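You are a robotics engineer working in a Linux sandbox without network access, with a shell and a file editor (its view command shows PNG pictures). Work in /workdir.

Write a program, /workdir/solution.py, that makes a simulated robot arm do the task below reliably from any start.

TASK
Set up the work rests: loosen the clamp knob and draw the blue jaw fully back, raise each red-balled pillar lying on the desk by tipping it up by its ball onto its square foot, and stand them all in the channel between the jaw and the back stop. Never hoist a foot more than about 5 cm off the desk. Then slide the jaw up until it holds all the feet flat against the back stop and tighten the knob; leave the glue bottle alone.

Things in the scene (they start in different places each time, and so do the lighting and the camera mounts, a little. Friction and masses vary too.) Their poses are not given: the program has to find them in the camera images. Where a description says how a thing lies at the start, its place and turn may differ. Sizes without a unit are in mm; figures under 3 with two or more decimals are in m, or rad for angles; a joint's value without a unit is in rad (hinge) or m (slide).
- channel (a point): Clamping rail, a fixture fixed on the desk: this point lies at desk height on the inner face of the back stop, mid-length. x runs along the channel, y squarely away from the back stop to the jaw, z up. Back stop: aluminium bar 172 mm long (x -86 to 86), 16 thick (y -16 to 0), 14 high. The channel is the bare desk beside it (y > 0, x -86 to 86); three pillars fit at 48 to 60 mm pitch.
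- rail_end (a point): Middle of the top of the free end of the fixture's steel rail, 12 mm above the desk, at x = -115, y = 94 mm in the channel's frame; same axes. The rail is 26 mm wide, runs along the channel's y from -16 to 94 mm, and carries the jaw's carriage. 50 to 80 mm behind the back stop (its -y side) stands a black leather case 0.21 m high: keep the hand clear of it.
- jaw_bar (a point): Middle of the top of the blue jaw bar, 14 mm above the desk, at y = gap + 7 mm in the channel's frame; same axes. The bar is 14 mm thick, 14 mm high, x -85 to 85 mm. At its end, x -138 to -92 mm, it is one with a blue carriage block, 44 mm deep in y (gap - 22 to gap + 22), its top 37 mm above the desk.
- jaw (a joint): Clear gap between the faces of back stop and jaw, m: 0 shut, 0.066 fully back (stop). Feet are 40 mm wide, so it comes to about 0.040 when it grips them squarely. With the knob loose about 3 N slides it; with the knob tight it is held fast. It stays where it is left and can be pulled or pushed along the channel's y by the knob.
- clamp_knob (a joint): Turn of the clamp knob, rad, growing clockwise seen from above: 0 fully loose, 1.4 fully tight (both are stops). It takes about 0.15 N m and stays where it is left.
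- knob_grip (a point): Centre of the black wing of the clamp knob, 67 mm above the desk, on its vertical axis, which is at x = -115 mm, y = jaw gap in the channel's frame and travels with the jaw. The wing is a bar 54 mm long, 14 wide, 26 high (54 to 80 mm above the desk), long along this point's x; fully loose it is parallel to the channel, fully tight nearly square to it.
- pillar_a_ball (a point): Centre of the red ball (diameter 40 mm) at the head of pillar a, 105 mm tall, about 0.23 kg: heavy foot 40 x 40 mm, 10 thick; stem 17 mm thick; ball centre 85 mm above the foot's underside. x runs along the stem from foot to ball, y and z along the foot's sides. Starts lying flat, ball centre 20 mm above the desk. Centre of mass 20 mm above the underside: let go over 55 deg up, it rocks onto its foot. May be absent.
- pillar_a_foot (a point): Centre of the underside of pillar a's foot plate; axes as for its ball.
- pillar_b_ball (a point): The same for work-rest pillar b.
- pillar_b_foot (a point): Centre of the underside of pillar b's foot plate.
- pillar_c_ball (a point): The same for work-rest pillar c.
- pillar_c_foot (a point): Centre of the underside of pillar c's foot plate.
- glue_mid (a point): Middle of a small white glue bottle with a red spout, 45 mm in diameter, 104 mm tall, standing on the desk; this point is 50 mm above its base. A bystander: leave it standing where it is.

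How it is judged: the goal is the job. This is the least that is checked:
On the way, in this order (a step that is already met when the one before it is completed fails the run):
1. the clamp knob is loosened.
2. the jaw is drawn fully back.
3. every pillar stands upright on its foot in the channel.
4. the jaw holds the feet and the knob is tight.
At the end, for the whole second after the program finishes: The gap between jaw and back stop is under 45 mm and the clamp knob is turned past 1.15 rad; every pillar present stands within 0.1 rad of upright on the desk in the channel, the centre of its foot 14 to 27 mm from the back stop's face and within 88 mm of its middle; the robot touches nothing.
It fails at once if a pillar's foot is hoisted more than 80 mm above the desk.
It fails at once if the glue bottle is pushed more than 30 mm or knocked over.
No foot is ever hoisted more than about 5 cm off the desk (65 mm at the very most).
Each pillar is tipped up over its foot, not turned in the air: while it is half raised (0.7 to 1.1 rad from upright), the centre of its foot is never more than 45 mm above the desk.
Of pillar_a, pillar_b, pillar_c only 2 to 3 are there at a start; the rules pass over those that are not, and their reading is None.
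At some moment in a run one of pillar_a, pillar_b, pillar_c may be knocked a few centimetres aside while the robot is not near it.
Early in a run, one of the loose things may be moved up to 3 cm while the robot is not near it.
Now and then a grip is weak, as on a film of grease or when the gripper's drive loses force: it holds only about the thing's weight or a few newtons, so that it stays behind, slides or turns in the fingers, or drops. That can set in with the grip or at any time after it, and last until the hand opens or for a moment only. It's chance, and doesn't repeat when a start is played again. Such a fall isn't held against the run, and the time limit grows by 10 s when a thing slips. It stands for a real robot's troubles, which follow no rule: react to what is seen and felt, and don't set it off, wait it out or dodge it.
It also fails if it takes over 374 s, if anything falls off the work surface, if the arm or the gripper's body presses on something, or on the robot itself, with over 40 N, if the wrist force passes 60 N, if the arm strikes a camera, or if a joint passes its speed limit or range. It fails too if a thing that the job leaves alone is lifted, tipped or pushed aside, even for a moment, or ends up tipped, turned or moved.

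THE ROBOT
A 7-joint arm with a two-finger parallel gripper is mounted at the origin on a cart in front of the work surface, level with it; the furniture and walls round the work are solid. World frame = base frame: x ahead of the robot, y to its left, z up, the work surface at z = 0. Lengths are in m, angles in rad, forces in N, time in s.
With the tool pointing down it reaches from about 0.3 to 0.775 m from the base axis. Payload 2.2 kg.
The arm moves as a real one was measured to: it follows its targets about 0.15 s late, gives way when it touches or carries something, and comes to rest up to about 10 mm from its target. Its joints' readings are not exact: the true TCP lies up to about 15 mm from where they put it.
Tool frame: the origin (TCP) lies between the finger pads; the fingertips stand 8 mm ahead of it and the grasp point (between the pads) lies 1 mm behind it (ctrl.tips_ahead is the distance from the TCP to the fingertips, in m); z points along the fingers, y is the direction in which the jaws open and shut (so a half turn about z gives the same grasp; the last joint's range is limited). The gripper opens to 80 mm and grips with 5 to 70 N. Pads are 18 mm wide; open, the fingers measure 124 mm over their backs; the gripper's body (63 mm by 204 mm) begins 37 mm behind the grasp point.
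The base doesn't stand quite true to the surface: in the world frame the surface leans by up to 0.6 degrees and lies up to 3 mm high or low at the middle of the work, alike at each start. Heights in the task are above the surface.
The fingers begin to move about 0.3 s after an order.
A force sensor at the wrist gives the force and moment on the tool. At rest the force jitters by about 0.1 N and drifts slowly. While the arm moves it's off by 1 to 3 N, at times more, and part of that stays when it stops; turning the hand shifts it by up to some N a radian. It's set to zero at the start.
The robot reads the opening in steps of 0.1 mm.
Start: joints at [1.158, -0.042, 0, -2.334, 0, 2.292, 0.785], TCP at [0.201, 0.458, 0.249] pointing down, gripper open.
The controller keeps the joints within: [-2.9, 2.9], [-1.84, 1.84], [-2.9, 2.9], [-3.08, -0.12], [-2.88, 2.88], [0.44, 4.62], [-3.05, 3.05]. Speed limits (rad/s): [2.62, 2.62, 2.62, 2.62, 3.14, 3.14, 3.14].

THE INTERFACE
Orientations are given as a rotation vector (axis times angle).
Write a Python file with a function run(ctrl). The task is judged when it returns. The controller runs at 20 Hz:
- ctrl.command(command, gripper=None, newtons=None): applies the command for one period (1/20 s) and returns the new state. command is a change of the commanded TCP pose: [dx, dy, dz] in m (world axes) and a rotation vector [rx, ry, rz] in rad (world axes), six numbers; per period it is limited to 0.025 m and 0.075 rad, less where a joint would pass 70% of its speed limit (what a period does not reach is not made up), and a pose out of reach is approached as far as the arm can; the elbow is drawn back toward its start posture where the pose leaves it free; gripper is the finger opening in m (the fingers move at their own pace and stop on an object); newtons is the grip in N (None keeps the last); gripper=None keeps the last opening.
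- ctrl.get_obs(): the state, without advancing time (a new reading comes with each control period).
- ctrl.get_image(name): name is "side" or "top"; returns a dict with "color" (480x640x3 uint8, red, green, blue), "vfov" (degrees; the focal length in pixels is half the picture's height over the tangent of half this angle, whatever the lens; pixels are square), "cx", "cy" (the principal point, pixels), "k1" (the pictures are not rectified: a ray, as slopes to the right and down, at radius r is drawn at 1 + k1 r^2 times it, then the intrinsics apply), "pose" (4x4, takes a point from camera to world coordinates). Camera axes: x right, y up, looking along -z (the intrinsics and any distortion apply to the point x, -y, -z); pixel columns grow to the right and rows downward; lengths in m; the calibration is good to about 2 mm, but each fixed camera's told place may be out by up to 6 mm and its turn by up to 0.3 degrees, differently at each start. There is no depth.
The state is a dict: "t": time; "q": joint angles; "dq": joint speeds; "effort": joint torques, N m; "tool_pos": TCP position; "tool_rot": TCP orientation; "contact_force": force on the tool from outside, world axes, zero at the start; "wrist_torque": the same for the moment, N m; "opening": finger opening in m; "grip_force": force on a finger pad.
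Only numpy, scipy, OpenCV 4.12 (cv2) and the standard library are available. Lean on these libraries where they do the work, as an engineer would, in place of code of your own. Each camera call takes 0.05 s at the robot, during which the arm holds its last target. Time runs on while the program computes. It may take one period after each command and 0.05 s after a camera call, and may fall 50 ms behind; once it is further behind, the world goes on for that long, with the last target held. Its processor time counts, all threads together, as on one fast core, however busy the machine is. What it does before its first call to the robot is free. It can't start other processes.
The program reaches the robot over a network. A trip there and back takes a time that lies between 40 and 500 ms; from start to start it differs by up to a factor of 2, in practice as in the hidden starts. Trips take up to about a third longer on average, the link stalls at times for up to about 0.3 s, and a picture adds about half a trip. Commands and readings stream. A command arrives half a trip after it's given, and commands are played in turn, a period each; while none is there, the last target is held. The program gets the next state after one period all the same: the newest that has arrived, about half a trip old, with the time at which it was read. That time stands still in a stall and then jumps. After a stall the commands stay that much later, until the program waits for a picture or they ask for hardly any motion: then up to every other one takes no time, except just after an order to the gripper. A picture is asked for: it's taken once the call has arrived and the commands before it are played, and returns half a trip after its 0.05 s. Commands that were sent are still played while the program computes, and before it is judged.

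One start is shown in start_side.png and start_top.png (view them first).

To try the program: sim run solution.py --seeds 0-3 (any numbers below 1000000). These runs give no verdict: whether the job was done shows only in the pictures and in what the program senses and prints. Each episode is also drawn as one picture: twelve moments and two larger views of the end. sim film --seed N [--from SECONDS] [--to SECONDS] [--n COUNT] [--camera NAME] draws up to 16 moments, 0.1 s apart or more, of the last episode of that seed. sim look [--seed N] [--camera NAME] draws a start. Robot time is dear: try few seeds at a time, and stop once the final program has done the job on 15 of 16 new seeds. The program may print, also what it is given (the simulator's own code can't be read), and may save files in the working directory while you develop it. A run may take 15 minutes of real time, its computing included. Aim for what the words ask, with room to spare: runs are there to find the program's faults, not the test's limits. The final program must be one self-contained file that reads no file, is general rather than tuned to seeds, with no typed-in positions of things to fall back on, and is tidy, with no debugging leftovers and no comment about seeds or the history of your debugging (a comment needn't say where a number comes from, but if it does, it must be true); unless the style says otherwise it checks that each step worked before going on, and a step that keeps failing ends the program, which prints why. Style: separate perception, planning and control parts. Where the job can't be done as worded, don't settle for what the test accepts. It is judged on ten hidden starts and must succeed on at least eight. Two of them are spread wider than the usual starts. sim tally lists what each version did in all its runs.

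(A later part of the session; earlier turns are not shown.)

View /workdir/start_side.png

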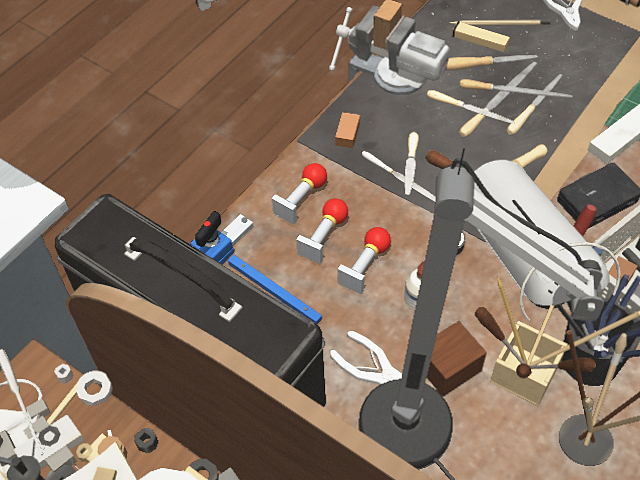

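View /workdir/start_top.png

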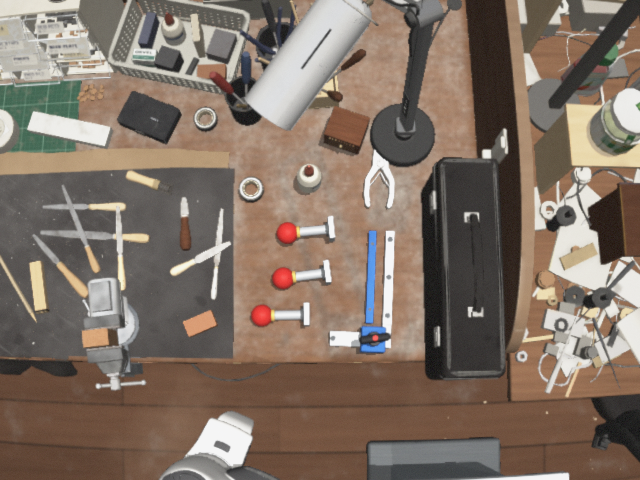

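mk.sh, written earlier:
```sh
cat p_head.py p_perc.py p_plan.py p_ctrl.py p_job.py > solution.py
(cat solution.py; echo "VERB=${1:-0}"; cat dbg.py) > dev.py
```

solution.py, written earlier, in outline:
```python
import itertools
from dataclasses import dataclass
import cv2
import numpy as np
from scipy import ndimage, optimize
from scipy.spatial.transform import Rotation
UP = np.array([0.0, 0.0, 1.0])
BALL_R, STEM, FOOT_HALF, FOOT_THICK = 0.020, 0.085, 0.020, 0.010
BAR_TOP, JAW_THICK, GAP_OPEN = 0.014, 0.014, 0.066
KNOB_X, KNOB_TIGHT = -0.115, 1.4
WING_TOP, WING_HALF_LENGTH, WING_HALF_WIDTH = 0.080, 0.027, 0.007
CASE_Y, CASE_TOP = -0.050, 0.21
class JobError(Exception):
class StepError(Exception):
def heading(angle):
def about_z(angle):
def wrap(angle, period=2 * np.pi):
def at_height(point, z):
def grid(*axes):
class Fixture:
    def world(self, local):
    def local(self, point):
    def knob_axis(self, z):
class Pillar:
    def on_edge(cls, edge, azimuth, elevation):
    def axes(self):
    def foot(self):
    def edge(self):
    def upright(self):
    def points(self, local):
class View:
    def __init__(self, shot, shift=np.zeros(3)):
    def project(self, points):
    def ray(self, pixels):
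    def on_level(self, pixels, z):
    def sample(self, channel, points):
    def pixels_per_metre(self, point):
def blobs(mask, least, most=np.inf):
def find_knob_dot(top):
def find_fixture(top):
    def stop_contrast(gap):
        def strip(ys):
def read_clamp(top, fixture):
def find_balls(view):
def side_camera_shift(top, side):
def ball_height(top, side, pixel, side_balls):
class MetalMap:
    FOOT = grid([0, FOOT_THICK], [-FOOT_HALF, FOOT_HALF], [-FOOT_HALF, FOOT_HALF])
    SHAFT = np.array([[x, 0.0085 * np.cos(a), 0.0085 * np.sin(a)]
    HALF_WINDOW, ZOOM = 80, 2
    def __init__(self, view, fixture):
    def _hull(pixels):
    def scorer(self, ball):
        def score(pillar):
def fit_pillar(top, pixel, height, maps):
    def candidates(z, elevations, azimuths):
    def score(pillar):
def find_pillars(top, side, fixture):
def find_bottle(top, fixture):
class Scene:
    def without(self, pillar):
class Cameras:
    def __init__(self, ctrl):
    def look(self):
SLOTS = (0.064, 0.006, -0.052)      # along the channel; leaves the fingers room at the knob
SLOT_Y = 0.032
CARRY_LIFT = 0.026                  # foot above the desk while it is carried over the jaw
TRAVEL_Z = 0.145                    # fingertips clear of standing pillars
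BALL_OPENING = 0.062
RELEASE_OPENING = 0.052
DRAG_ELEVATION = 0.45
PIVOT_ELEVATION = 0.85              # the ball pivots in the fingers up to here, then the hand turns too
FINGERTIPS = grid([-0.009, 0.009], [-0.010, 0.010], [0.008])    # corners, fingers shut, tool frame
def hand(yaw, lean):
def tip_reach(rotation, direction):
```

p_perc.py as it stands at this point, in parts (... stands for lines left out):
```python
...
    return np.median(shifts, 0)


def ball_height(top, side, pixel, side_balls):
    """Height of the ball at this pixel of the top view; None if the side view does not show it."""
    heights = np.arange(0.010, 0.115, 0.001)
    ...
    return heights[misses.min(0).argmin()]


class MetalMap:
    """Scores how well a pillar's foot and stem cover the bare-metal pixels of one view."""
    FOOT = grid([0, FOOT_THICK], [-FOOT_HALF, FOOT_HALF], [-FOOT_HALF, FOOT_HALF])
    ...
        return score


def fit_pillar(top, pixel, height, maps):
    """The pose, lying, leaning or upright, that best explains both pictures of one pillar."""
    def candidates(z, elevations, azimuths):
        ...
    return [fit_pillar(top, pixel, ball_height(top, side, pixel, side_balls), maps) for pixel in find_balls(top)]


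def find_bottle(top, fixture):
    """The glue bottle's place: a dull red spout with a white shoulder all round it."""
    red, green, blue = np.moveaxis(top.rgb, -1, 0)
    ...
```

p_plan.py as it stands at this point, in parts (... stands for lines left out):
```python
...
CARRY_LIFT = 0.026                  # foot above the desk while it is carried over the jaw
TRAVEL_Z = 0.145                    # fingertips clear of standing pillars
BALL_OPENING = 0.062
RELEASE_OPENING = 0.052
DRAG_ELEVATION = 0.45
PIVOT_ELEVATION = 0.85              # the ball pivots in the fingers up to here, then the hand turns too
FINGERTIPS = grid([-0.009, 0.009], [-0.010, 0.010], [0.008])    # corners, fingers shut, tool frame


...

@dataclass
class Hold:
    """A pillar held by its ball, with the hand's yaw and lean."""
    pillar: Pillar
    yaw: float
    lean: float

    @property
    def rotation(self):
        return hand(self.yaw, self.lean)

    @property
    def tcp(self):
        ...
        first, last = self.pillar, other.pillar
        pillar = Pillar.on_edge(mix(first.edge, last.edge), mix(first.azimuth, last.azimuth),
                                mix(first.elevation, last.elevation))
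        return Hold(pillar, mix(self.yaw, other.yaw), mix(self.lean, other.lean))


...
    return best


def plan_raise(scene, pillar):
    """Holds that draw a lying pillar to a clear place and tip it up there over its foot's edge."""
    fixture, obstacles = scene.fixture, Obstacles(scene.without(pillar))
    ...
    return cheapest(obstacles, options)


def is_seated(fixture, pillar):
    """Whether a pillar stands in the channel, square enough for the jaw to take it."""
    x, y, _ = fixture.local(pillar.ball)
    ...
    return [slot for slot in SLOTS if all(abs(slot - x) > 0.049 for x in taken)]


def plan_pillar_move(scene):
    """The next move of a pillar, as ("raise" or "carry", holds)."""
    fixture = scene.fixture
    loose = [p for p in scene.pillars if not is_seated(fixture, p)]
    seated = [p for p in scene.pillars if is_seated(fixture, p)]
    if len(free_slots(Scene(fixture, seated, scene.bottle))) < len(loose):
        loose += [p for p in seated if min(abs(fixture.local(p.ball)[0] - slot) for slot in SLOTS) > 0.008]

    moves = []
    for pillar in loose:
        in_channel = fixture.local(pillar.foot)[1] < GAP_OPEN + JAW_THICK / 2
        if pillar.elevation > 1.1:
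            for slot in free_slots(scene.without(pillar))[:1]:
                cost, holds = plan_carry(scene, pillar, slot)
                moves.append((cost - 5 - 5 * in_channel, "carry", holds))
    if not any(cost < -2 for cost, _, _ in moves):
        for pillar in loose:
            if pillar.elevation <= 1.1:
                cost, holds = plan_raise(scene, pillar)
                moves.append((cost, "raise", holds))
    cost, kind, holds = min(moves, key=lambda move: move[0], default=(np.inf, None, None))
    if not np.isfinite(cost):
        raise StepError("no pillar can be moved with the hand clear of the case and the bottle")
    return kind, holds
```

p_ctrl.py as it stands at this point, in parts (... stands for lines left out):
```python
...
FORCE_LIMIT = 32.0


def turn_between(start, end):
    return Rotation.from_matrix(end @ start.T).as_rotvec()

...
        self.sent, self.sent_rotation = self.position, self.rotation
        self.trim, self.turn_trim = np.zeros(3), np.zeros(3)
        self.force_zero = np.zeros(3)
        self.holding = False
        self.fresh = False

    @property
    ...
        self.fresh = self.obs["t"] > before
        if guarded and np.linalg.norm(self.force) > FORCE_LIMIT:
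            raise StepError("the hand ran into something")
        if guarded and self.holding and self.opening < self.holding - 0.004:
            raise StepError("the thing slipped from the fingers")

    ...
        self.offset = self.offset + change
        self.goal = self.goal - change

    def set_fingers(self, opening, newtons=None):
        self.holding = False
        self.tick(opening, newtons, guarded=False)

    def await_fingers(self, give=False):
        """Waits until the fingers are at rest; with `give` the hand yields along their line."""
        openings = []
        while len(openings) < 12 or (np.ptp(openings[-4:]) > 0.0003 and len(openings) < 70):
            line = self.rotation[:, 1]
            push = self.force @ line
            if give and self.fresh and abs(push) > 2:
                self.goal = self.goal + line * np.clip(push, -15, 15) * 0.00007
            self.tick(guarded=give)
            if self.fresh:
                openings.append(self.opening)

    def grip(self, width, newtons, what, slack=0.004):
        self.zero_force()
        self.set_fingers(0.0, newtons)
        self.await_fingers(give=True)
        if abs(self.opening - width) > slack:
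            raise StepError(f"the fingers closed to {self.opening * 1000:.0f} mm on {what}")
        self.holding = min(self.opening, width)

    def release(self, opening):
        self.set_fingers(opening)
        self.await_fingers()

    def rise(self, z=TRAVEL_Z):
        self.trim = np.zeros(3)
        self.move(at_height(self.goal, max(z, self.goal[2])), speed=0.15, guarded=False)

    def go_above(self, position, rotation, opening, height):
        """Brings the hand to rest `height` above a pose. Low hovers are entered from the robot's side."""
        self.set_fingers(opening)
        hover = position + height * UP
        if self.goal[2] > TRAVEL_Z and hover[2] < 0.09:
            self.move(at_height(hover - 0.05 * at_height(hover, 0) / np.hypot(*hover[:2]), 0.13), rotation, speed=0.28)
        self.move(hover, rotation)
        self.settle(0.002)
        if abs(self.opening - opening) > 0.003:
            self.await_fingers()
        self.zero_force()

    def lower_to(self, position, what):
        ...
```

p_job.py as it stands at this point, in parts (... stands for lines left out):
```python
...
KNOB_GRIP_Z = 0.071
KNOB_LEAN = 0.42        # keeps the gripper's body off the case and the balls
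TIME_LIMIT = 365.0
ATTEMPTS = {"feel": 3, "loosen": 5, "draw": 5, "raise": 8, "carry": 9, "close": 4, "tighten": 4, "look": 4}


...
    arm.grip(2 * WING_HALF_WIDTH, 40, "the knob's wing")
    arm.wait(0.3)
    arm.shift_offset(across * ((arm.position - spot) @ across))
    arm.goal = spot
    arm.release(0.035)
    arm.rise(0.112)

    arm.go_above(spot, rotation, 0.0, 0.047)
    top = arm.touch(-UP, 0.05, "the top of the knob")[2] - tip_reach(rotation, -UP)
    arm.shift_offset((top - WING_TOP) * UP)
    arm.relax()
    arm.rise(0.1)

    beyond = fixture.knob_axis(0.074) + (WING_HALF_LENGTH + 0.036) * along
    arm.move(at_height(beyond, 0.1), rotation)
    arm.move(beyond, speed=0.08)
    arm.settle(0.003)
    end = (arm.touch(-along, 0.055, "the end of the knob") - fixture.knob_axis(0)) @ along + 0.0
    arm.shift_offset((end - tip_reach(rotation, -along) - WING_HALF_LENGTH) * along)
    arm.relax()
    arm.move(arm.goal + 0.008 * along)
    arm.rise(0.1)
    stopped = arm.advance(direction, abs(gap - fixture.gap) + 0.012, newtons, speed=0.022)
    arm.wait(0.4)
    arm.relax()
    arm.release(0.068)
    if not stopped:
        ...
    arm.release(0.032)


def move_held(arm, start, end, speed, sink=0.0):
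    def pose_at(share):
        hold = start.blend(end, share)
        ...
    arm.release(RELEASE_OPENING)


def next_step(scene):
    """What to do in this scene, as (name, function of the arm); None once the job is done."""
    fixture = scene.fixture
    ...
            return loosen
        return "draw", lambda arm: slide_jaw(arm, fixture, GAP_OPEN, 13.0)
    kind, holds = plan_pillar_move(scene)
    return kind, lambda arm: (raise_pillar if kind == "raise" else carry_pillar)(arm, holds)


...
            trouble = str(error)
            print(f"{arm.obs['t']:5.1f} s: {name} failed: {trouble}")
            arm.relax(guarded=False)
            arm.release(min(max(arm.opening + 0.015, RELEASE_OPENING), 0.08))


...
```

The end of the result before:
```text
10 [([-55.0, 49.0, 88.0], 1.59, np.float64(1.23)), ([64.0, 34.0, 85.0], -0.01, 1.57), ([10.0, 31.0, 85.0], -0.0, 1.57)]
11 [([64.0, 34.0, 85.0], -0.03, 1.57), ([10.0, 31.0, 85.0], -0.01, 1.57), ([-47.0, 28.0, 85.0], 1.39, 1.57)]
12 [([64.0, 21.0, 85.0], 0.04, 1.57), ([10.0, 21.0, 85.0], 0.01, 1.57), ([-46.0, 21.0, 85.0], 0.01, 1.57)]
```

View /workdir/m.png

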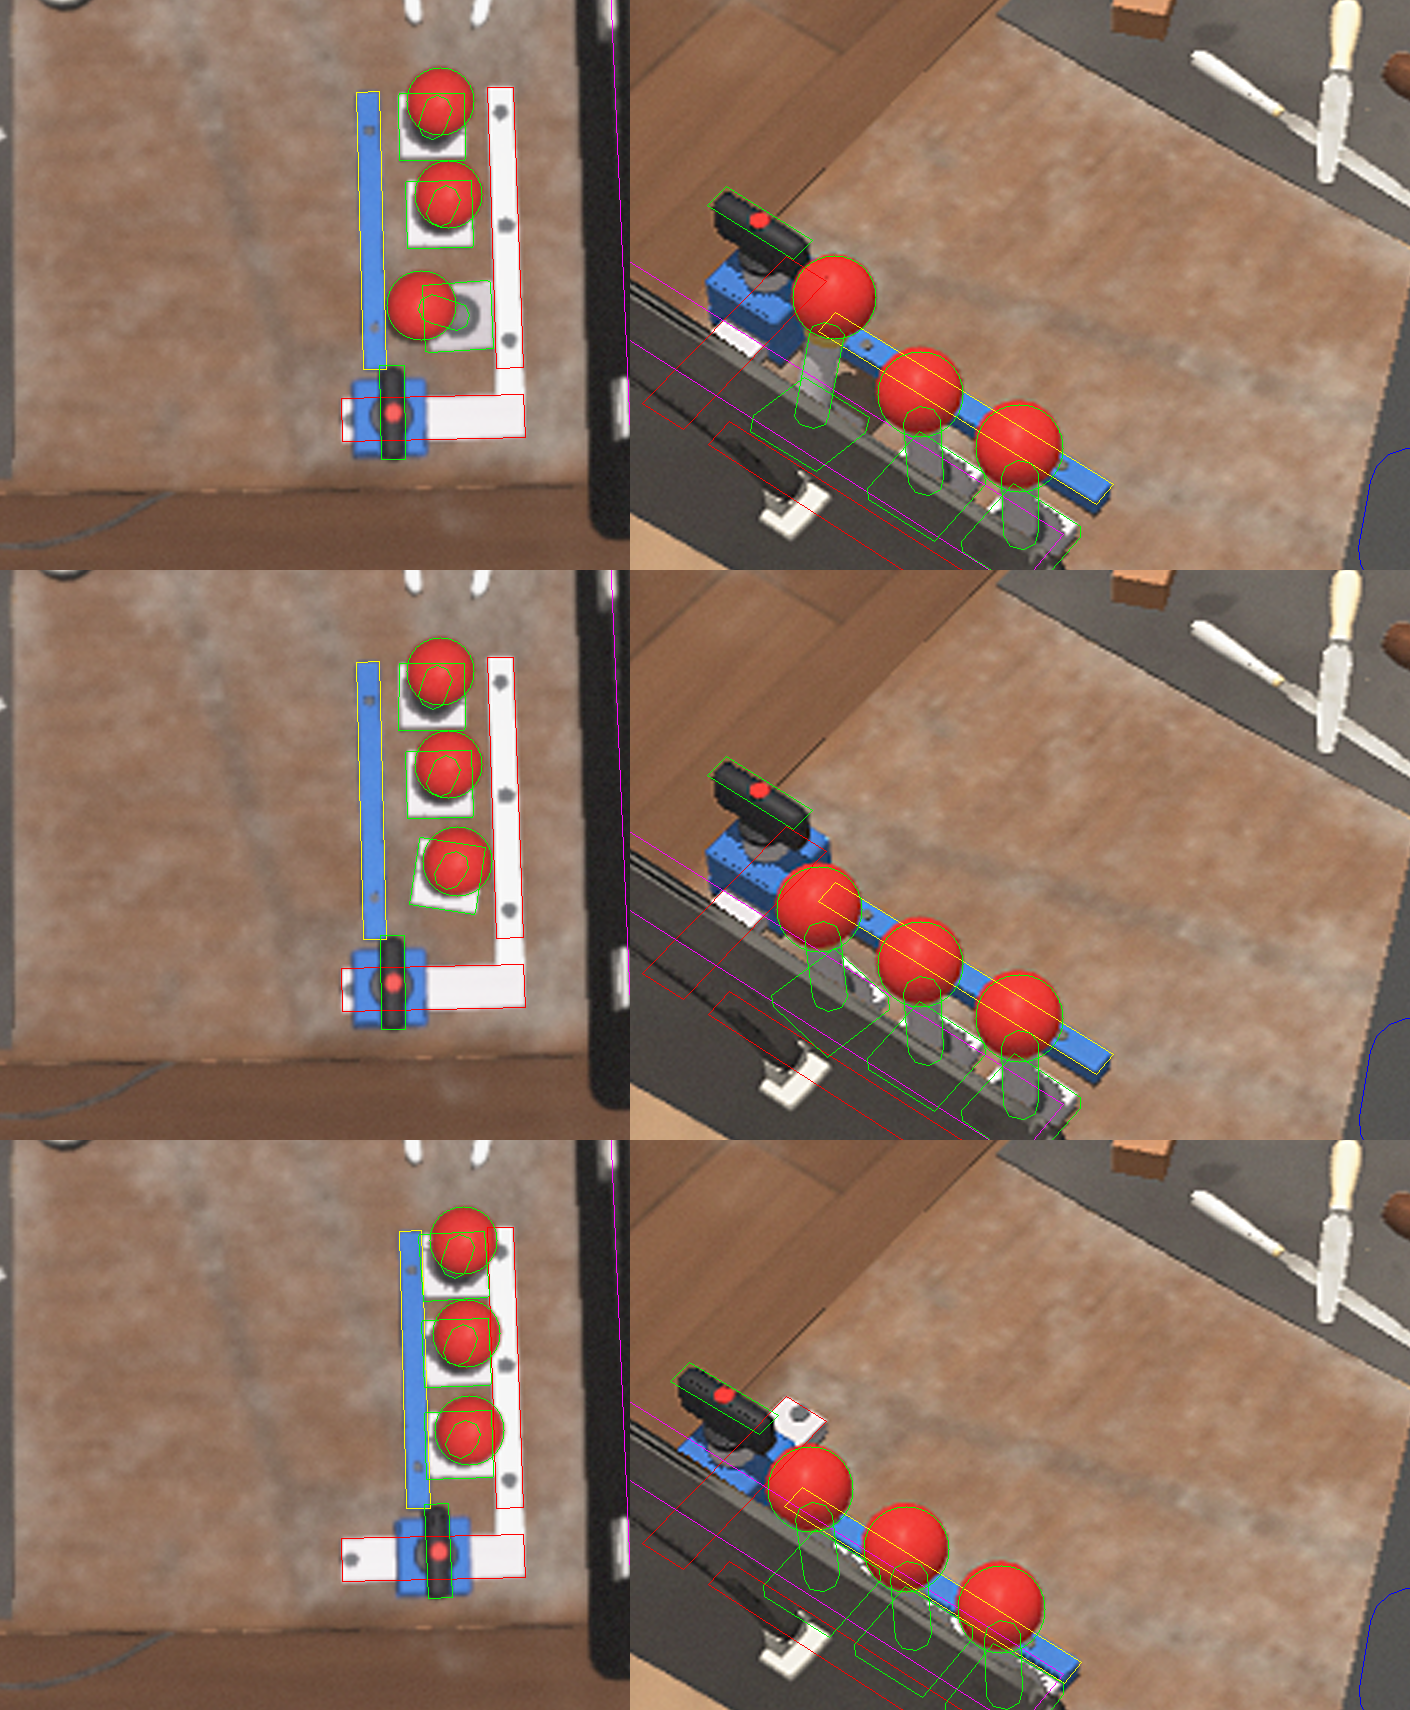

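```bash
cd /workdir; python3 - <<'E'
def sub(s,a,b):
    assert a in s,a
    return s.replace(a,b)
def cut(s,a,b,new):
    i=s.index(a); j=s.index(b,i); return s[:i]+new+s[j:]
# ---- perception
s=open('p_perc.py').read()
s=cut(s,"def ball_height(","class MetalMap",'''def ball_heights(top, side, pixel, side_balls):
    """The heights at which the ball at this pixel of the top view would match one in the side view."""
    heights = np.arange(0.010, 0.115, 0.001)
    track = side.project(top.on_level(pixel, heights[:, None]))
    misses = [np.linalg.norm(track - other, axis=1) for other in side_balls]
    return [heights[miss.argmin()] for miss in misses if miss.min() < 4]


''')
s=cut(s,"def fit_pillar(","def find_bottle",'''def fit_pillar(top, pixel, heights, maps):
    """The pose, lying, leaning or upright, that best explains both pictures of one pillar."""
    def candidates(z, elevations, azimuths):
        ball = top.on_level(pixel, z)
        return [Pillar(ball, a, e) for e in elevations for a in azimuths]

    turn = np.arange(0, 2 * np.pi, np.pi / 24)
    options = candidates(BALL_R, [0.0], turn) + candidates(STEM, [np.pi / 2], turn[:12])
    for height in heights:
        if height > BALL_R + 0.005:
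            options += [p for p in candidates(height, np.arange(0.05, 1.4, 0.11), turn[::2])
                        if -0.005 < p.edge[2] < BAR_TOP + 0.005]
    scorers = [metal.scorer(top.on_level(pixel, 0.05)) for metal in maps]

    def score(pillar):
        resting = pillar.elevation in (0.0, np.pi / 2)
        confirmed = any(abs(pillar.ball[2] - height) < 0.007 for height in heights)
        return sum(scorer(pillar) for scorer in scorers) + 0.2 * resting + 0.15 * confirmed

    best = max(options, key=score)
    azimuths = best.azimuth + np.linspace(-0.2, 0.2, 21)
    scores = np.array([score(Pillar(best.ball, a, best.elevation)) for a in azimuths])
    weights = np.maximum(scores - scores.max() + 0.3 * np.ptp(scores), 0) + 1e-9
    return Pillar(best.ball, float(np.average(azimuths, weights=weights)), float(best.elevation))


def find_pillars(top, side, fixture):
    maps = [MetalMap(view, fixture) for view in (top, side)]
    side_balls = find_balls(side)
    return [fit_pillar(top, pixel, ball_heights(top, side, pixel, side_balls), maps) for pixel in find_balls(top)]


''')
open('p_perc.py','w').write(s)

# ---- planning
s=open('p_plan.py').read()
s=sub(s,"RELEASE_OPENING = 0.052","RELEASE_OPENING = 0.058")
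s=sub(s,"PIVOT_ELEVATION = 0.85              #","PIVOT_ELEVATION = 0.95              #")
s=sub(s,"FINGERTIPS =","CARRY_ELEVATION = 1.1               # a pillar leaning less than this is carried, not tipped\nFINGERTIPS =")
s=sub(s,'''    """A pillar held by its ball, with the hand's yaw and lean."""''','''    """A pillar held by its ball, with the hand's yaw and lean. A rigid hold also tilts with the pillar."""''')
s=sub(s,"    lean: float\n","    lean: float\n    rigid: bool = False\n")
s=sub(s,"        return hand(self.yaw, self.lean)\n","""        tilt = self.rigid * (np.pi / 2 - self.pillar.elevation) * heading(self.pillar.azimuth + np.pi / 2)
        return turned(hand(self.yaw, self.lean), tilt)
""")
s=sub(s,"mix(self.lean, other.lean))","mix(self.lean, other.lean), self.rigid)")
s=cut(s,"def plan_raise(","def is_seated",'''def tipping_yaw(fixture, pillar):
    """The hand's yaw at which the ball can pivot, and the sign of a lean away from the foot."""
    yaw = fixture.yaw + wrap(pillar.azimuth - np.pi / 2 - fixture.yaw, np.pi)
    return yaw, np.sign(np.cos(pillar.azimuth - np.pi / 2 - yaw))


def standing_sites(fixture, obstacles, pillar, square_turn):
    """Where a lying pillar could be stood up, best first, as (cost, standing pillar, turn)."""
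    in_place = Pillar.on_edge(pillar.edge, pillar.azimuth, np.pi / 2)
    x, y, _ = fixture.local(pillar.edge)
    if y < fixture.gap + JAW_THICK / 2 and abs(x) < 0.1:       # fenced in by the bars
        return [(0.0, in_place, 0.0)]
    sites = []
    places = fixture.world(grid(np.arange(-0.12, 0.05, 0.015), np.arange(0.13, 0.22, 0.015), [STEM]))
    for place, turn in itertools.product(places, (0.0, square_turn)):
        standing = Pillar(place, pillar.azimuth + turn, np.pi / 2)
        x, y, _ = fixture.local(place)
        way_out = Pillar(fixture.world([max(x, -0.06), (y + GAP_OPEN) / 2, STEM + CARRY_LIFT]), fixture.yaw, np.pi / 2)
        crowding = obstacles.cost(np.vstack([standing.points(PILLAR_POINTS * [1, 1.4, 1.4]), way_out.points(PILLAR_POINTS)]))
        effort = 6 * np.linalg.norm(standing.edge - pillar.edge) + 0.3 * abs(turn) + 8 * max(-0.06 - x, 0)
        sites.append((crowding + effort, standing, turn))
    return sorted(sites, key=lambda site: site[0])[:60]


def plan_raise(scene, pillar):
    """Holds that draw a lying pillar to a clear place and tip it up there over its foot's edge."""
    fixture, obstacles = scene.fixture, Obstacles(scene.without(pillar))
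    yaw, side = tipping_yaw(fixture, pillar)
    sites = standing_sites(fixture, obstacles, pillar, wrap(fixture.yaw - yaw, np.pi))
    elevations = max(DRAG_ELEVATION, pillar.elevation), max(PIVOT_ELEVATION, pillar.elevation)
    options = []
    for lean, end_lean, preference in ((0.6, 0, 0), (0.3, -0.3, 0.3), (0, -0.5, 0.7), (0.3, 0.3, 1), (-0.35, -0.6, 1.2)):
        first = Hold(pillar, yaw, side * lean)
        at_grip = preference + 2 * access_cost(obstacles, first, HAND_OPEN)
        for cost, standing, turn in sites if np.isfinite(at_grip) else []:
            tipping = [Hold(Pillar.on_edge(standing.edge, standing.azimuth, e), yaw + turn, first.lean) for e in elevations]
            options.append((at_grip + cost, [first, *tipping, Hold(standing, yaw + turn, side * end_lean)]))
    return cheapest(obstacles, options)


def plan_drag(scene, pillar):
    """Holds that take a hemmed-in lying pillar with a skew grip and drag it to where it can be raised."""
    fixture, obstacles = scene.fixture, Obstacles(scene.without(pillar))
    yaw, side = tipping_yaw(fixture, pillar)
    targets = []
    for shift in grid(np.arange(-0.09, 0.07, 0.03), np.arange(-0.03, 0.07, 0.03), [0]) @ about_z(fixture.yaw).T:
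        moved = Pillar.on_edge(at_height(pillar.edge + shift, 0), pillar.azimuth, 0.08)
        room = access_cost(obstacles, Hold(moved, yaw, side * 0.6), HAND_OPEN)
        if np.linalg.norm(shift) > 0.02:
            targets.append((3 * room + 5 * np.linalg.norm(shift), moved))
    options = []
    for skew, lean in itertools.product((0.35, -0.35, 0.65, -0.65), (0.6, 0, -0.6)):
        first = Hold(pillar, yaw + skew, lean)
        at_grip = 2 * access_cost(obstacles, first, HAND_OPEN) + 0.3 * abs(skew) + 0.5 * (side * lean < 0)
        options += [(at_grip + cost, [first, Hold(moved, first.yaw, lean)]) for cost, moved in targets]
    return cheapest(obstacles, options)


def plan_carry(scene, pillar, slot):
    """Holds that lift a standing pillar just over the jaw and bring it, square and upright, above a slot."""
    fixture, obstacles = scene.fixture, Obstacles(scene.without(pillar))
    turn = wrap(fixture.yaw - pillar.azimuth, np.pi / 2)
    goal = fixture.world([slot, SLOT_Y, 0])
    x, y, _ = fixture.local(pillar.ball)
    detours = [[]] + [[fixture.world([a, b, 0])] for a, b in ((slot, y), (x, 0.1), (slot, 0.11), (x, SLOT_Y))]

    options = []
    for end_yaw, lean in itertools.product((0, 0.35, -0.35, 0.6, -0.6), (0.2, 0.5)):
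        def hold(place, z, share, elevation=np.pi / 2):
            held = Pillar(at_height(place, z), pillar.azimuth + share * turn, elevation)
            return Hold(held, fixture.yaw + end_yaw - (1 - share) * turn, lean, rigid=True)
        first, z = hold(pillar.ball, pillar.ball[2], 0, pillar.elevation), STEM + CARRY_LIFT
        base = (2 * access_cost(obstacles, first, HAND_OPEN) + 0.2 * abs(end_yaw) + 0.3 * lean
                + 2 * access_cost(obstacles, hold(goal, STEM, 1), HAND_RELEASING))
        for detour in detours:
            holds = [first, hold(pillar.ball, z, 0, pillar.elevation), *[hold(p, z, 0.5) for p in detour], hold(goal, z, 1)]
            options.append((base + 0.1 * len(detour), holds))
    return cheapest(obstacles, options)


''')
s=s[:s.index("def plan_pillar_move")]+'''def plan_pillar_move(scene):
    """The next move of a pillar, as ("carry", "raise" or "drag", holds)."""
    fixture = scene.fixture
    loose = [p for p in scene.pillars if not is_seated(fixture, p)]
    seated = [p for p in scene.pillars if is_seated(fixture, p)]
    if len(free_slots(Scene(fixture, seated, scene.bottle))) < len(loose):
        loose += [p for p in seated if min(abs(fixture.local(p.ball)[0] - slot) for slot in SLOTS) > 0.008]
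    standing = [p for p in loose if p.elevation > CARRY_ELEVATION]
    lying = [p for p in loose if p.elevation <= CARRY_ELEVATION]

    def carries():
        for pillar in standing:
            in_channel = fixture.local(pillar.foot)[1] < GAP_OPEN + JAW_THICK / 2
            for slot in free_slots(scene.without(pillar))[:1]:
                cost, holds = plan_carry(scene, pillar, slot)
                yield cost - 4 * in_channel, holds

    best = (np.inf, None, None)
    for kind, handicap, plans in (("carry", 0, carries()), ("raise", 2, (plan_raise(scene, p) for p in lying)),
                                  ("drag", 5, (plan_drag(scene, p) for p in lying))):
        if best[0] > handicap:
            best = min([best, *((cost + handicap, kind, holds) for cost, holds in plans)], key=lambda move: move[0])
    if not np.isfinite(best[0]):
        raise StepError("no pillar can be moved with the hand clear of the case and the bottle")
    return best[1:]


'''
open('p_plan.py','w').write(s)

# ---- control
s=open('p_ctrl.py').read()
i=s.index("def turn_between"); j=s.index("class Arm"); helpers=s[i:j]; s=s[:i]+s[j:]
h=open('p_head.py').read(); h=sub(h,"def wrap(",helpers+"def wrap("); open('p_head.py','w').write(h)
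s=sub(s,"        self.holding = False\n        self.fresh","        self.gripping = False       # whether the fingers were last told to grip\n        self.held_width = 0.0\n        self.fresh")
s=sub(s,"if guarded and self.holding and self.opening < self.holding - 0.004:","if guarded and self.opening < self.held_width - 0.004:")
s=cut(s,"    def set_fingers(","    def rise(",'''    def set_fingers(self, opening, newtons=None):
        self.gripping, self.held_width = newtons is not None, 0.0
        self.tick(opening, newtons, guarded=False)

    def await_opening(self, opening):
        for _ in range(round(3.0 / PERIOD)):
            if abs(self.opening - opening) < 0.002:
                return
            self.tick(guarded=False)

    def grip(self, width, newtons, what):
        """Shuts the fingers on something `width` wide; the hand yields along their line meanwhile."""
        self.zero_force()
        self.set_fingers(0.0, newtons)
        openings = [self.opening]
        for _ in range(round(4.0 / PERIOD)):
            self.tick()
            if not self.fresh:
                continue
            line = self.rotation[:, 1]
            push = self.force @ line
            if abs(push) > 2:
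                self.goal = self.goal + line * np.clip(push, -15, 15) * 0.00007
            openings.append(self.opening)
            if self.opening < openings[0] - 0.002 and len(openings) > 5 and np.ptp(openings[-5:]) < 0.0003:
                break
        if abs(self.opening - width) > 0.004:
            raise StepError(f"the fingers closed to {self.opening * 1000:.0f} mm on {what}")
        self.held_width = min(self.opening, width)

    def release(self, opening):
        """Lets go without the arm springing aside."""
        self.relax(guarded=False)
        self.wait(0.2, guarded=False)
        self.set_fingers(opening)
        self.wait(0.5, guarded=False)
        self.await_opening(opening)

''')
s=sub(s,"""        if abs(self.opening - opening) > 0.003:
            self.await_fingers()
""","        self.await_opening(opening)\n")
open('p_ctrl.py','w').write(s)

# ---- job
s=open('p_job.py').read()
s=sub(s,"    arm.goal = spot\n","")
s=sub(s,"@ along + 0.0","@ along")
s=sub(s,"    arm.relax()\n    arm.release","    arm.release")
s=cut(s,"def move_held(","def next_step",'''def take_ball(arm, hold, newtons):
    height = 0.045 if hold.tcp[2] < 0.04 else TRAVEL_Z - STEM
    arm.go_above(hold.tcp, hold.rotation, BALL_OPENING, height)
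    arm.lower_to(hold.tcp, "the ball")
    arm.grip(2 * BALL_R, newtons, "the ball")
    arm.trim = 0.004 * UP       # makes up for the load and the joints' friction


def move_held(arm, holds, speed):
    for start, end in zip(holds, holds[1:]):
        def pose_at(share):
            hold = start.blend(end, share)
            return hold.tcp, hold.rotation
        turn = np.linalg.norm(turn_between(start.rotation, end.rotation))
        arm.follow(pose_at, 0.2 + max(np.linalg.norm(end.tcp - start.tcp) / speed, turn / (5 * speed)))


def raise_pillar(arm, holds):
    """Takes a lying pillar lightly by its ball and tips it up with its foot's edge on the desk."""
    take_ball(arm, holds[0], 8)
    move_held(arm, holds, 0.045)
    arm.settle(0.003, 1.0, skip=UP)
    arm.advance(-UP, 0.012, 1.0, speed=0.012)
    arm.release(BALL_OPENING)


def drag_pillar(arm, holds):
    take_ball(arm, holds[0], 15)
    move_held(arm, holds, 0.045)
    arm.settle(0.003, 1.0, skip=UP)
    arm.advance(-UP, 0.012, 2.0, speed=0.015)
    arm.release(BALL_OPENING)


def carry_pillar(arm, holds):
    """Lifts a standing pillar just over the jaw and sets it down in its slot."""
    take_ball(arm, holds[0], 30)
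    move_held(arm, holds[:2], 0.05)
    arm.settle(0.003, 1.0)
    if arm.force[2] > -0.8:
        raise StepError("the pillar's weight is not felt")
    move_held(arm, holds[1:], 0.08)
    arm.settle()
    arm.touch(-UP, CARRY_LIFT + 0.014, "the desk", newtons=3.0, speed=0.018)
    arm.release(RELEASE_OPENING)


PILLAR_MOVES = {"raise": raise_pillar, "drag": drag_pillar, "carry": carry_pillar}


''')
s=sub(s,'(raise_pillar if kind == "raise" else carry_pillar)(arm, holds)','PILLAR_MOVES[kind](arm, holds)')
s=sub(s,'"raise": 8,','"drag": 3, "raise": 8,')
s=sub(s,"""            arm.release(min(max(arm.opening + 0.015, RELEASE_OPENING), 0.08))""","""            if arm.gripping:
                arm.release(np.clip(arm.opening + 0.015, RELEASE_OPENING, 0.08))""")
open('p_job.py','w').write(s)
E
sh mk.sh 0; cat > tsyn.py <<'E'
from solution import *
import time
rng=np.random.default_rng(0); bad=0
for it in range(60):
    fx=Fixture(np.array([.52,.2,0]),rng.uniform(-.15,.15),.066,0)
    while True:
        ps=[Pillar(fx.world([x+rng.uniform(-.03,.04),rng.uniform(.165,.25),.02]),fx.yaw+np.pi/2+rng.uniform(-.6,.6),0.) for x in (-.11,-.03,.06)]
        s=Scene(fx,ps,fx.world([rng.uniform(.13,.19),rng.uniform(.08,.23),0]))
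        if all(Obstacles(s.without(p)).clearances(p.points(PILLAR_POINTS)).min()>.002 for p in ps): break
    out=[];worst=1;tm=0
    try:
      while not all(is_seated(fx,p) for p in s.pillars) and len(out)<12:
        t=time.time(); k,h=plan_pillar_move(s); tm=max(tm,time.time()-t); p=min(s.pillars,key=lambda p:np.linalg.norm(p.ball-h[0].pillar.ball)); ob=Obstacles(s.without(p))
        out.append(f"{k[0]}{path_cost(ob,h):.0f}/{access_cost(ob,h[0],HAND_OPEN):.0f}")
        for a in h: worst=min(worst,ob.clearances(a.hand_points(HAND_OPEN))[6:8].min())
        q=h[-1].pillar; s=Scene(fx,s.without(p).pillars+[Pillar(at_height(q.ball,.02),q.azimuth,0.) if k=='drag' else Pillar(at_height(q.ball,STEM),q.azimuth,np.pi/2)],s.bottle)
    except StepError as e: out.append('FAIL %s %s'%((fx.local(s.bottle)*1e3).round(),[(fx.local(p.ball)*1e3).round() for p in s.pillars]))
    print(' '.join(out),'bottle',round(worst*1e3),'t',round(tm,1))
E
python3 tsyn.py; sim run dev.py --seeds 0,1,2,4
```

```text
r0/0 c0/0 r0/0 c0/0 r0/0 c0/0 bottle 46 t 0.3
r0/0 c0/0 r0/0 c0/0 r0/0 c0/0 bottle 18 t 0.3
r0/0 c0/0 r0/0 c0/0 r0/0 c0/0 bottle 26 t 0.3
r0/0 c2/0 r0/0 c0/0 r0/0 c0/0 bottle 23 t 0.3
r0/0 c1/0 d0/0 r0/0 c1/0 r0/0 c0/0 bottle 38 t 0.3
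r0/0 c0/0 r0/0 c0/0 r0/0 c0/0 bottle 22 t 0.5
r0/0 c0/0 d0/0 r0/0 c0/0 r0/0 c0/0 bottle 21 t 0.3
r0/0 c0/0 r0/0 c0/0 r0/0 c0/0 bottle 21 t 0.3
r0/0 c0/0 r0/0 c0/0 d0/3 r0/0 c0/0 bottle 11 t 0.2
r0/0 c0/0 d0/2 r0/0 c0/0 d0/0 r0/0 c0/0 bottle 18 t 0.2
r0/0 c0/0 r0/0 c0/0 r0/0 c0/0 bottle 31 t 0.4
r0/0 c0/0 r0/0 c0/0 r0/0 c0/0 bottle 24 t 0.6
r0/0 c0/0 r0/0 c0/0 d0/0 r0/0 c0/0 bottle 24 t 0.2
r0/0 c2/0 r0/0 c0/0 r0/0 c0/0 bottle 27 t 0.3
r0/0 c1/0 r0/0 c0/0 d0/0 r0/0 c0/0 bottle 27 t 0.2
r0/0 c0/0 r0/0 c0/0 d0/3 r0/0 c0/0 bottle 9 t 0.2
r0/0 c0/0 r0/0 c3/0 r0/0 c0/0 bottle 21 t 0.3
r0/0 c0/0 r0/0 c0/0 r0/0 c0/0 bottle 31 t 0.3
r0/0 c0/0 r0/0 c0/0 r0/0 c0/0 bottle 22 t 0.3
r0/0 c0/0 r0/0 c0/0 r0/0 c0/0 bottle 42 t 0.3
r0/0 c0/0 r0/1 c0/0 d0/0 r0/0 c0/0 bottle 21 t 0.3
r0/0 c0/0 d0/0 r0/0 c0/0 r0/0 c0/0 bottle 34 t 0.3
r0/0 c4/0 d0/0 r0/0 c0/0 d0/0 r0/0 c0/0 bottle 34 t 0.2
r0/0 c0/0 r0/0 c0/0 r0/0 c0/0 bottle 33 t 0.3
r0/0 c0/0 r0/0 c0/0 d0/0 r0/0 c0/0 bottle 20 t 0.2
r0/0 c0/0 r0/0 c0/0 d0/0 r0/0 c0/0 bottle 23 t 0.3
r0/0 c0/0 r0/0 c0/0 r0/0 c0/0 bottle 32 t 0.3
r0/0 c0/0 r0/0 c0/0 d2/8 d0/0 r0/0 c0/0 bottle 11 t 0.2
r0/0 c0/0 d0/0 r0/0 c0/0 r0/0 c0/0 bottle 22 t 0.3
r0/0 c0/0 r0/0 c0/0 d0/0 r0/0 c0/0 bottle 25 t 0.3
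r0/0 c0/0 r0/0 c0/0 d0/0 r0/0 c0/0 bottle 20 t 0.3
r0/0 c0/0 r0/0 c0/0 r0/0 c0/0 bottle 24 t 0.3
r0/0 c0/0 r0/0 c0/0 r0/0 c0/0 bottle 46 t 0.3
r0/0 c0/0 r0/0 c0/0 r0/0 c0/0 bottle 32 t 0.3
r0/0 c0/0 r0/0 c0/0 r0/0 c0/0 bottle 20 t 0.2
r0/0 c0/0 r0/0 c0/0 r0/0 c0/0 bottle 23 t 0.3
r0/0 c0/0 d0/0 r0/0 c0/0 r0/0 c0/0 bottle 34 t 0.6
r0/0 c0/0 r0/0 c0/0 r0/0 c0/0 bottle 33 t 0.3
r0/0 c0/0 d0/0 r0/0 c0/0 r0/0 c0/0 bottle 33 t 0.3
r0/0 c0/0 r0/1 c0/0 r0/0 c0/0 bottle 31 t 0.3
r0/0 c0/0 r0/0 c0/0 d0/0 r0/0 c0/0 bottle 20 t 0.4
r0/0 c0/0 r0/0 c0/0 r0/0 c0/0 bottle 30 t 0.7
r0/0 c3/0 d0/0 r0/0 c4/0 r0/0 c0/0 bottle 21 t 0.4
r0/0 c0/0 r0/0 c0/0 d0/0 r0/0 c0/0 bottle 22 t 0.2
r0/0 c0/0 d0/0 r0/0 c0/0 r0/0 c0/0 bottle 30 t 0.3
r0/0 c0/0 d0/1 r0/0 c0/0 r0/0 c0/0 bottle 24 t 0.3
r0/0 c0/0 r0/0 c0/0 r0/0 c0/0 bottle 22 t 0.6
r0/0 c0/0 r0/0 c0/0 d0/0 r0/0 c0/0 bottle 22 t 0.2
r0/1 c0/0 r0/0 c0/0 d0/8 r0/0 c0/0 bottle 3 t 0.2
r0/0 c0/0 r0/0 c0/0 d0/0 r0/0 c0/0 bottle 20 t 0.2
r0/0 c0/0 r0/0 c0/0 r0/0 c0/0 bottle 34 t 0.3
r0/0 c0/0 d0/0 r0/0 c0/0 r0/0 c0/0 bottle 31 t 0.5
r0/0 c0/0 r0/1 c0/0 r0/0 c0/0 bottle 43 t 0.6
r0/0 c0/0 r0/0 c0/0 r0/0 c0/0 bottle 23 t 0.3
r0/0 c3/0 r0/1 c0/0 d0/0 r0/0 c0/0 bottle 29 t 0.2
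r0/0 c0/0 r0/0 c0/0 r0/0 c0/0 bottle 19 t 0.3
r0/0 c0/0 r0/0 c0/0 r0/0 c0/0 bottle 32 t 0.3
r0/0 c0/0 r0/0 c0/0 d0/0 r0/0 c0/0 bottle 26 t 0.2
r0/0 c0/0 r0/0 r0/0 c0/0 c0/0 bottle 28 t 0.3
r0/0 c0/0 r0/0 c0/0 r0/0 c0/0 bottle 54 t 0.5
seed 0: ran (186.01 s, 2.91 s of it while the program computed)
  peaks (forces smoothed over 0.04 s; joint_speed as a share of its limit): {'wrist_N': 27.53, 'joint_speed': 0.45}
  printed:
      look gap 25.0 knob 1.39 [-3.0, 161.0, 20.0] az 1.81 el 0.00 | [-101.0, 214.0, 20.0] az 1.98 el 0.00 | bottle [162.0, 196.0]
      0.0 s: feel
       offset [1.9, 0.1, 0.0]
       offset [1.9, 0.1, 6.2]
       offset [2.0, -0.8, 6.2]
      look gap 25.1 knob 1.40 [-3.0, 160.0, 20.0] az 1.81 el 0.00 | [-101.0, 213.0, 20.0] az 1.98 el 0.00 | bottle [163.0, 196.0]
     23.6 s: loosen
      look gap -0.8 knob -0.00 [-3.0, 160.0, 20.0] az 1.81 el 0.00 | [-101.0, 214.0, 20.0] az 1.98 el 0.00 | bottle [163.0, 196.0]
     39.6 s: draw
      look gap 65.4 knob 0.03 [-102.0, 214.0, 20.0] az 1.97 el 0.00 | [-33.0, 167.0, 20.0] az 1.21 el 0.00 | bottle [163.0, 196.0]
      plan drag [-102.0, 214.0, 20.0] -> [-131.0, 212.0, 27.0] n 2 yaw 0.75 0.75 lean 0.6 cpu 0.4
     56.2 s: drag
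      look gap 65.5 knob 0.02 [-133.0, 206.0, 20.0] az 2.26 el 0.00 | [-33.0, 167.0, 20.0] az 1.22 el 0.00 | bottle [163.0, 196.0]
      plan raise [-33.0, 167.0, 20.0] -> [-30.0, 130.0, 85.0] n 4 yaw -0.35 -0.35 lean 0.6 cpu 0.4
     70.8 s: raise
      look gap 65.4 knob 0.02 [-26.0, 129.0, 85.0] az -0.34 el 1.57 | [-133.0, 206.0, 20.0] az 2.26 el 0.00 | bottle [163.0, 196.0]
      plan carry [-26.0, 129.0, 85.0] -> [64.0, 32.0, 111.0] n 3 yaw -0.34 0.0 lean 0.2 cpu 0.0
     89.6 s: carry
      look gap 65.2 knob 0.02 [65.0, 34.0, 85.0] az -0.01 el 1.57 | [-133.0, 206.0, 20.0] az 2.26 el 0.00 | bottle [163.0, 196.0]
      plan raise [-133.0, 206.0, 20.0] -> [-60.0, 130.0, 85.0] n 4 yaw 0.69 0.69 lean 0.6 cpu 0.1
    108.9 s: raise
      look gap 65.3 knob 0.02 [65.0, 34.0, 85.0] az -0.01 el 1.57 | [-60.0, 133.0, 85.0] az 0.70 el 1.57 | bottle [163.0, 196.0]
      plan carry [-60.0, 133.0, 85.0] -> [6.0, 32.0, 111.0] n 3 yaw 1.3 0.6 lean 0.5 cpu 0.0
    126.3 s: carry
      look gap 65.3 knob 0.02 [3.0, 32.0, 85.0] az -0.02 el 1.57 | [65.0, 34.0, 85.0] az -0.01 el 1.57 | bottle [163.0, 196.0]
    146.5 s: close
      look gap 39.4 knob 0.00 [65.0, 20.0, 85.0] az 0.02 el 1.57 | [3.0, 20.0, 85.0] az 0.00 el 1.57 | bottle [163.0, 197.0]
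    160.8 s: tighten
      look gap 39.4 knob 1.40 [65.0, 20.0, 85.0] az 0.02 el 1.57 | [3.0, 20.0, 85.0] az -0.00 el 1.57 | bottle [163.0, 196.0]
    Done: the pillars stand clamped in the channel.
    /workdir/data/r_519638466.pkl
seed 1: ran (157.69 s, 1.98 s of it while the program computed)
  peaks (forces smoothed over 0.04 s; joint_speed as a share of its limit): {'wrist_N': 21.72, 'joint_speed': 0.39}
  printed:
      look gap 13.0 knob 1.34 [15.0, 168.0, 20.0] az 1.63 el 0.00 | [-53.0, 161.0, 20.0] az 1.59 el 0.00 | bottle [171.0, 94.0]
      0.0 s: feel
       offset [6.3, 2.1, 0.0]
       offset [6.3, 2.1, 6.3]
       offset [9.5, -7.4, 6.3]
      look gap 13.0 knob 1.33 [15.0, 168.0, 20.0] az 1.63 el 0.00 | [-54.0, 160.0, 20.0] az 1.59 el 0.00 | bottle [170.0, 94.0]
     23.6 s: loosen
      look gap -0.5 knob 0.01 [15.0, 168.0, 20.0] az 1.62 el 0.00 | [-54.0, 161.0, 20.0] az 1.59 el 0.00 | bottle [170.0, 94.0]
     37.8 s: draw
      look gap 65.4 knob -0.00 [-57.0, 166.0, 20.0] az 1.63 el 0.00 | [-20.0, 234.0, 20.0] az 1.58 el 0.00 | bottle [170.0, 94.0]
      plan raise [-20.0, 234.0, 20.0] -> [-0.0, 130.0, 85.0] n 4 yaw 0.01 0.01 lean 0.6 cpu 0.2
     53.9 s: raise
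      look gap 65.4 knob -0.00 [2.0, 130.0, 85.0] az 0.03 el 1.57 | [-57.0, 166.0, 20.0] az 1.63 el 0.00 | bottle [170.0, 94.0]
      plan carry [2.0, 130.0, 85.0] -> [64.0, 32.0, 111.0] n 3 yaw -0.32 -0.35 lean 0.2 cpu 0.0
     69.2 s: carry
      look gap 65.4 knob -0.00 [61.0, 32.0, 85.0] az -0.02 el 1.57 | [-57.0, 166.0, 20.0] az 1.63 el 0.00 | bottle [170.0, 94.0]
      plan raise [-57.0, 166.0, 20.0] -> [-45.0, 130.0, 85.0] n 4 yaw 0.06 0.06 lean 0.6 cpu 0.1
     86.0 s: raise
      look gap 65.3 knob -0.00 [61.0, 32.0, 85.0] az -0.02 el 1.57 | [-43.0, 130.0, 85.0] az 0.07 el 1.57 | bottle [170.0, 94.0]
      plan carry [-43.0, 130.0, 85.0] -> [6.0, 32.0, 111.0] n 3 yaw 0.67 0.6 lean 0.5 cpu 0.0
    102.7 s: carry
      look gap 65.3 knob -0.00 [61.0, 32.0, 85.0] az -0.02 el 1.57 | [4.0, 34.0, 85.0] az -0.01 el 1.57 | bottle [170.0, 94.0]
    120.8 s: close
      look gap 39.6 knob 0.01 [62.0, 20.0, 85.0] az 0.06 el 1.57 | [4.0, 20.0, 85.0] az 0.04 el 1.57 | bottle [170.0, 94.0]
    133.3 s: tighten
      look gap 39.5 knob 1.38 [62.0, 20.0, 85.0] az 0.06 el 1.57 | [4.0, 20.0, 85.0] az 0.04 el 1.57 | bottle [170.0, 94.0]
    Done: the pillars stand clamped in the channel.
    /workdir/data/r_500835021.pkl
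seed 2: ran (168.11 s, 2.01 s of it while the program computed)
  peaks (forces smoothed over 0.04 s; joint_speed as a share of its limit): {'wrist_N': 25.68, 'joint_speed': 0.39}
  printed:
      look gap 20.0 knob 1.38 [28.0, 172.0, 20.0] az 2.07 el 0.00 | [-74.0, 155.0, 20.0] az 1.74 el 0.00 | bottle [173.0, 99.0]
      0.0 s: feel
       offset [0.8, 0.1, 0.0]
       offset [0.8, 0.1, 6.6]
       offset [0.9, -1.6, 6.6]
      look gap 20.0 knob 1.38 [28.0, 172.0, 20.0] az 2.07 el 0.00 | [-74.0, 155.0, 20.0] az 1.74 el 0.00 | bottle [174.0, 98.0]
     24.0 s: loosen
      look gap -1.2 knob -0.01 [28.0, 172.0, 20.0] az 2.07 el 0.00 | [-74.0, 155.0, 20.0] az 1.74 el 0.00 | bottle [174.0, 99.0]
     39.1 s: draw
      look gap 65.5 knob 0.00 [28.0, 172.0, 20.0] az 2.07 el 0.00 | [-61.0, 166.0, 20.0] az 1.58 el 0.00 | bottle [174.0, 98.0]
      plan raise [-61.0, 166.0, 20.0] -> [-60.0, 130.0, 85.0] n 4 yaw 0.01 0.01 lean 0.6 cpu 0.2
     55.1 s: raise
      look gap 65.2 knob 0.01 [-59.0, 131.0, 85.0] az -0.01 el 1.57 | [-7.0, 207.0, 20.0] az 2.03 el 0.00 | bottle [174.0, 99.0]
      plan carry [-59.0, 131.0, 85.0] -> [64.0, 32.0, 111.0] n 3 yaw -0.01 0.0 lean 0.2 cpu 0.0
     71.6 s: carry
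      look gap 65.5 knob 0.01 [64.0, 32.0, 85.0] az 0.01 el 1.57 | [-7.0, 207.0, 20.0] az 2.04 el 0.00 | bottle [174.0, 99.0]
      plan raise [-7.0, 207.0, 20.0] -> [45.0, 130.0, 85.0] n 4 yaw 0.47 0.47 lean 0.6 cpu 0.1
     91.5 s: raise
      look gap 65.3 knob 0.00 [48.0, 130.0, 85.0] az 0.45 el 1.57 | [64.0, 32.0, 85.0] az 0.01 el 1.57 | bottle [174.0, 98.0]
      plan carry [48.0, 130.0, 85.0] -> [6.0, 32.0, 111.0] n 3 yaw 1.05 0.6 lean 0.5 cpu 0.0
    108.3 s: carry
      look gap 65.3 knob 0.00 [5.0, 33.0, 85.0] az 0.02 el 1.57 | [64.0, 32.0, 85.0] az 0.01 el 1.57 | bottle [174.0, 98.0]
    128.5 s: close
      look gap 39.3 knob -0.01 [5.0, 20.0, 85.0] az 0.04 el 1.57 | [64.0, 20.0, 85.0] az 0.03 el 1.57 | bottle [174.0, 98.0]
    142.8 s: tighten
      look gap 39.5 knob 1.39 [5.0, 20.0, 85.0] az 0.04 el 1.57 | [64.0, 20.0, 85.0] az 0.03 el 1.57 | bottle [174.0, 99.0]
    Done: the pillars stand clamped in the channel.
    /workdir/data/r_506398770.pkl
seed 4: ran (162.21 s, 2.02 s of it while the program computed)
  peaks (forces smoothed over 0.04 s; joint_speed as a share of its limit): {'wrist_N': 24.25, 'joint_speed': 0.46}
  printed:
      look gap 20.5 knob 1.33 [-33.0, 222.0, 20.0] az 1.57 el 0.00 | [-131.0, 219.0, 20.0] az 2.08 el 0.00 | bottle [151.0, 146.0]
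      0.0 s: feel
       offset [10.5, 1.4, 0.0]
       offset [10.5, 1.4, 6.5]
       offset [11.1, -2.8, 6.5]
      look gap 20.4 knob 1.33 [-43.0, 237.0, 20.0] az 1.56 el 0.00 | [-131.0, 218.0, 20.0] az 2.08 el 0.00 | bottle [150.0, 146.0]
     23.4 s: loosen
      look gap -0.1 knob 0.01 [-43.0, 237.0, 20.0] az 1.56 el 0.00 | [-131.0, 218.0, 20.0] az 2.08 el 0.00 | bottle [150.0, 146.0]
     38.5 s: draw
      look gap 65.6 knob -0.01 [-43.0, 237.0, 20.0] az 1.56 el 0.00 | [-131.0, 218.0, 20.0] az 2.08 el 0.00 | bottle [150.0, 146.0]
      plan raise [-43.0, 237.0, 20.0] -> [-30.0, 130.0, 85.0] n 4 yaw -0.01 -0.01 lean 0.6 cpu 0.2
     55.1 s: raise
      look gap 65.9 knob -0.01 [-30.0, 129.0, 85.0] az -0.04 el 1.57 | [-131.0, 218.0, 20.0] az 2.08 el 0.00 | bottle [150.0, 146.0]
      plan carry [-30.0, 129.0, 85.0] -> [64.0, 32.0, 111.0] n 3 yaw -0.04 0.0 lean 0.2 cpu 0.0
     71.2 s: carry
      look gap 65.8 knob -0.01 [63.0, 32.0, 85.0] az -0.05 el 1.57 | [-131.0, 219.0, 20.0] az 2.08 el 0.00 | bottle [150.0, 146.0]
      plan raise [-131.0, 219.0, 20.0] -> [-60.0, 130.0, 85.0] n 4 yaw 0.51 0.51 lean 0.6 cpu 0.1
     88.8 s: raise
      look gap 66.0 knob -0.01 [63.0, 32.0, 85.0] az -0.05 el 1.57 | [-60.0, 130.0, 85.0] az 0.50 el 1.57 | bottle [150.0, 146.0]
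      plan carry [-60.0, 130.0, 85.0] -> [6.0, 32.0, 111.0] n 3 yaw 1.1 0.6 lean 0.5 cpu 0.0
    105.4 s: carry
      look gap 65.9 knob -0.01 [63.0, 32.0, 85.0] az -0.05 el 1.57 | [4.0, 31.0, 85.0] az -0.02 el 1.57 | bottle [150.0, 146.0]
    125.6 s: close
      look gap 39.6 knob 0.00 [63.0, 20.0, 85.0] az -0.01 el 1.57 | [4.0, 20.0, 85.0] az 0.00 el 1.57 | bottle [150.0, 146.0]
    139.6 s: tighten
      look gap 39.9 knob 1.39 [63.0, 20.0, 85.0] az -0.01 el 1.57 | [4.0, 20.0, 85.0] az 0.00 el 1.57 | bottle [151.0, 146.0]
    Done: the pillars stand clamped in the channel.
    /workdir/data/r_503550182.pkl
seed 0 drawn, picture: /workdir/pics/film_12_0.png
seed 1 drawn, picture: /workdir/pics/film_12_1.png
seed 2 drawn, picture: /workdir/pics/film_12_2.png
seed 4 drawn, picture: /workdir/pics/film_12_4.png
4 run
```

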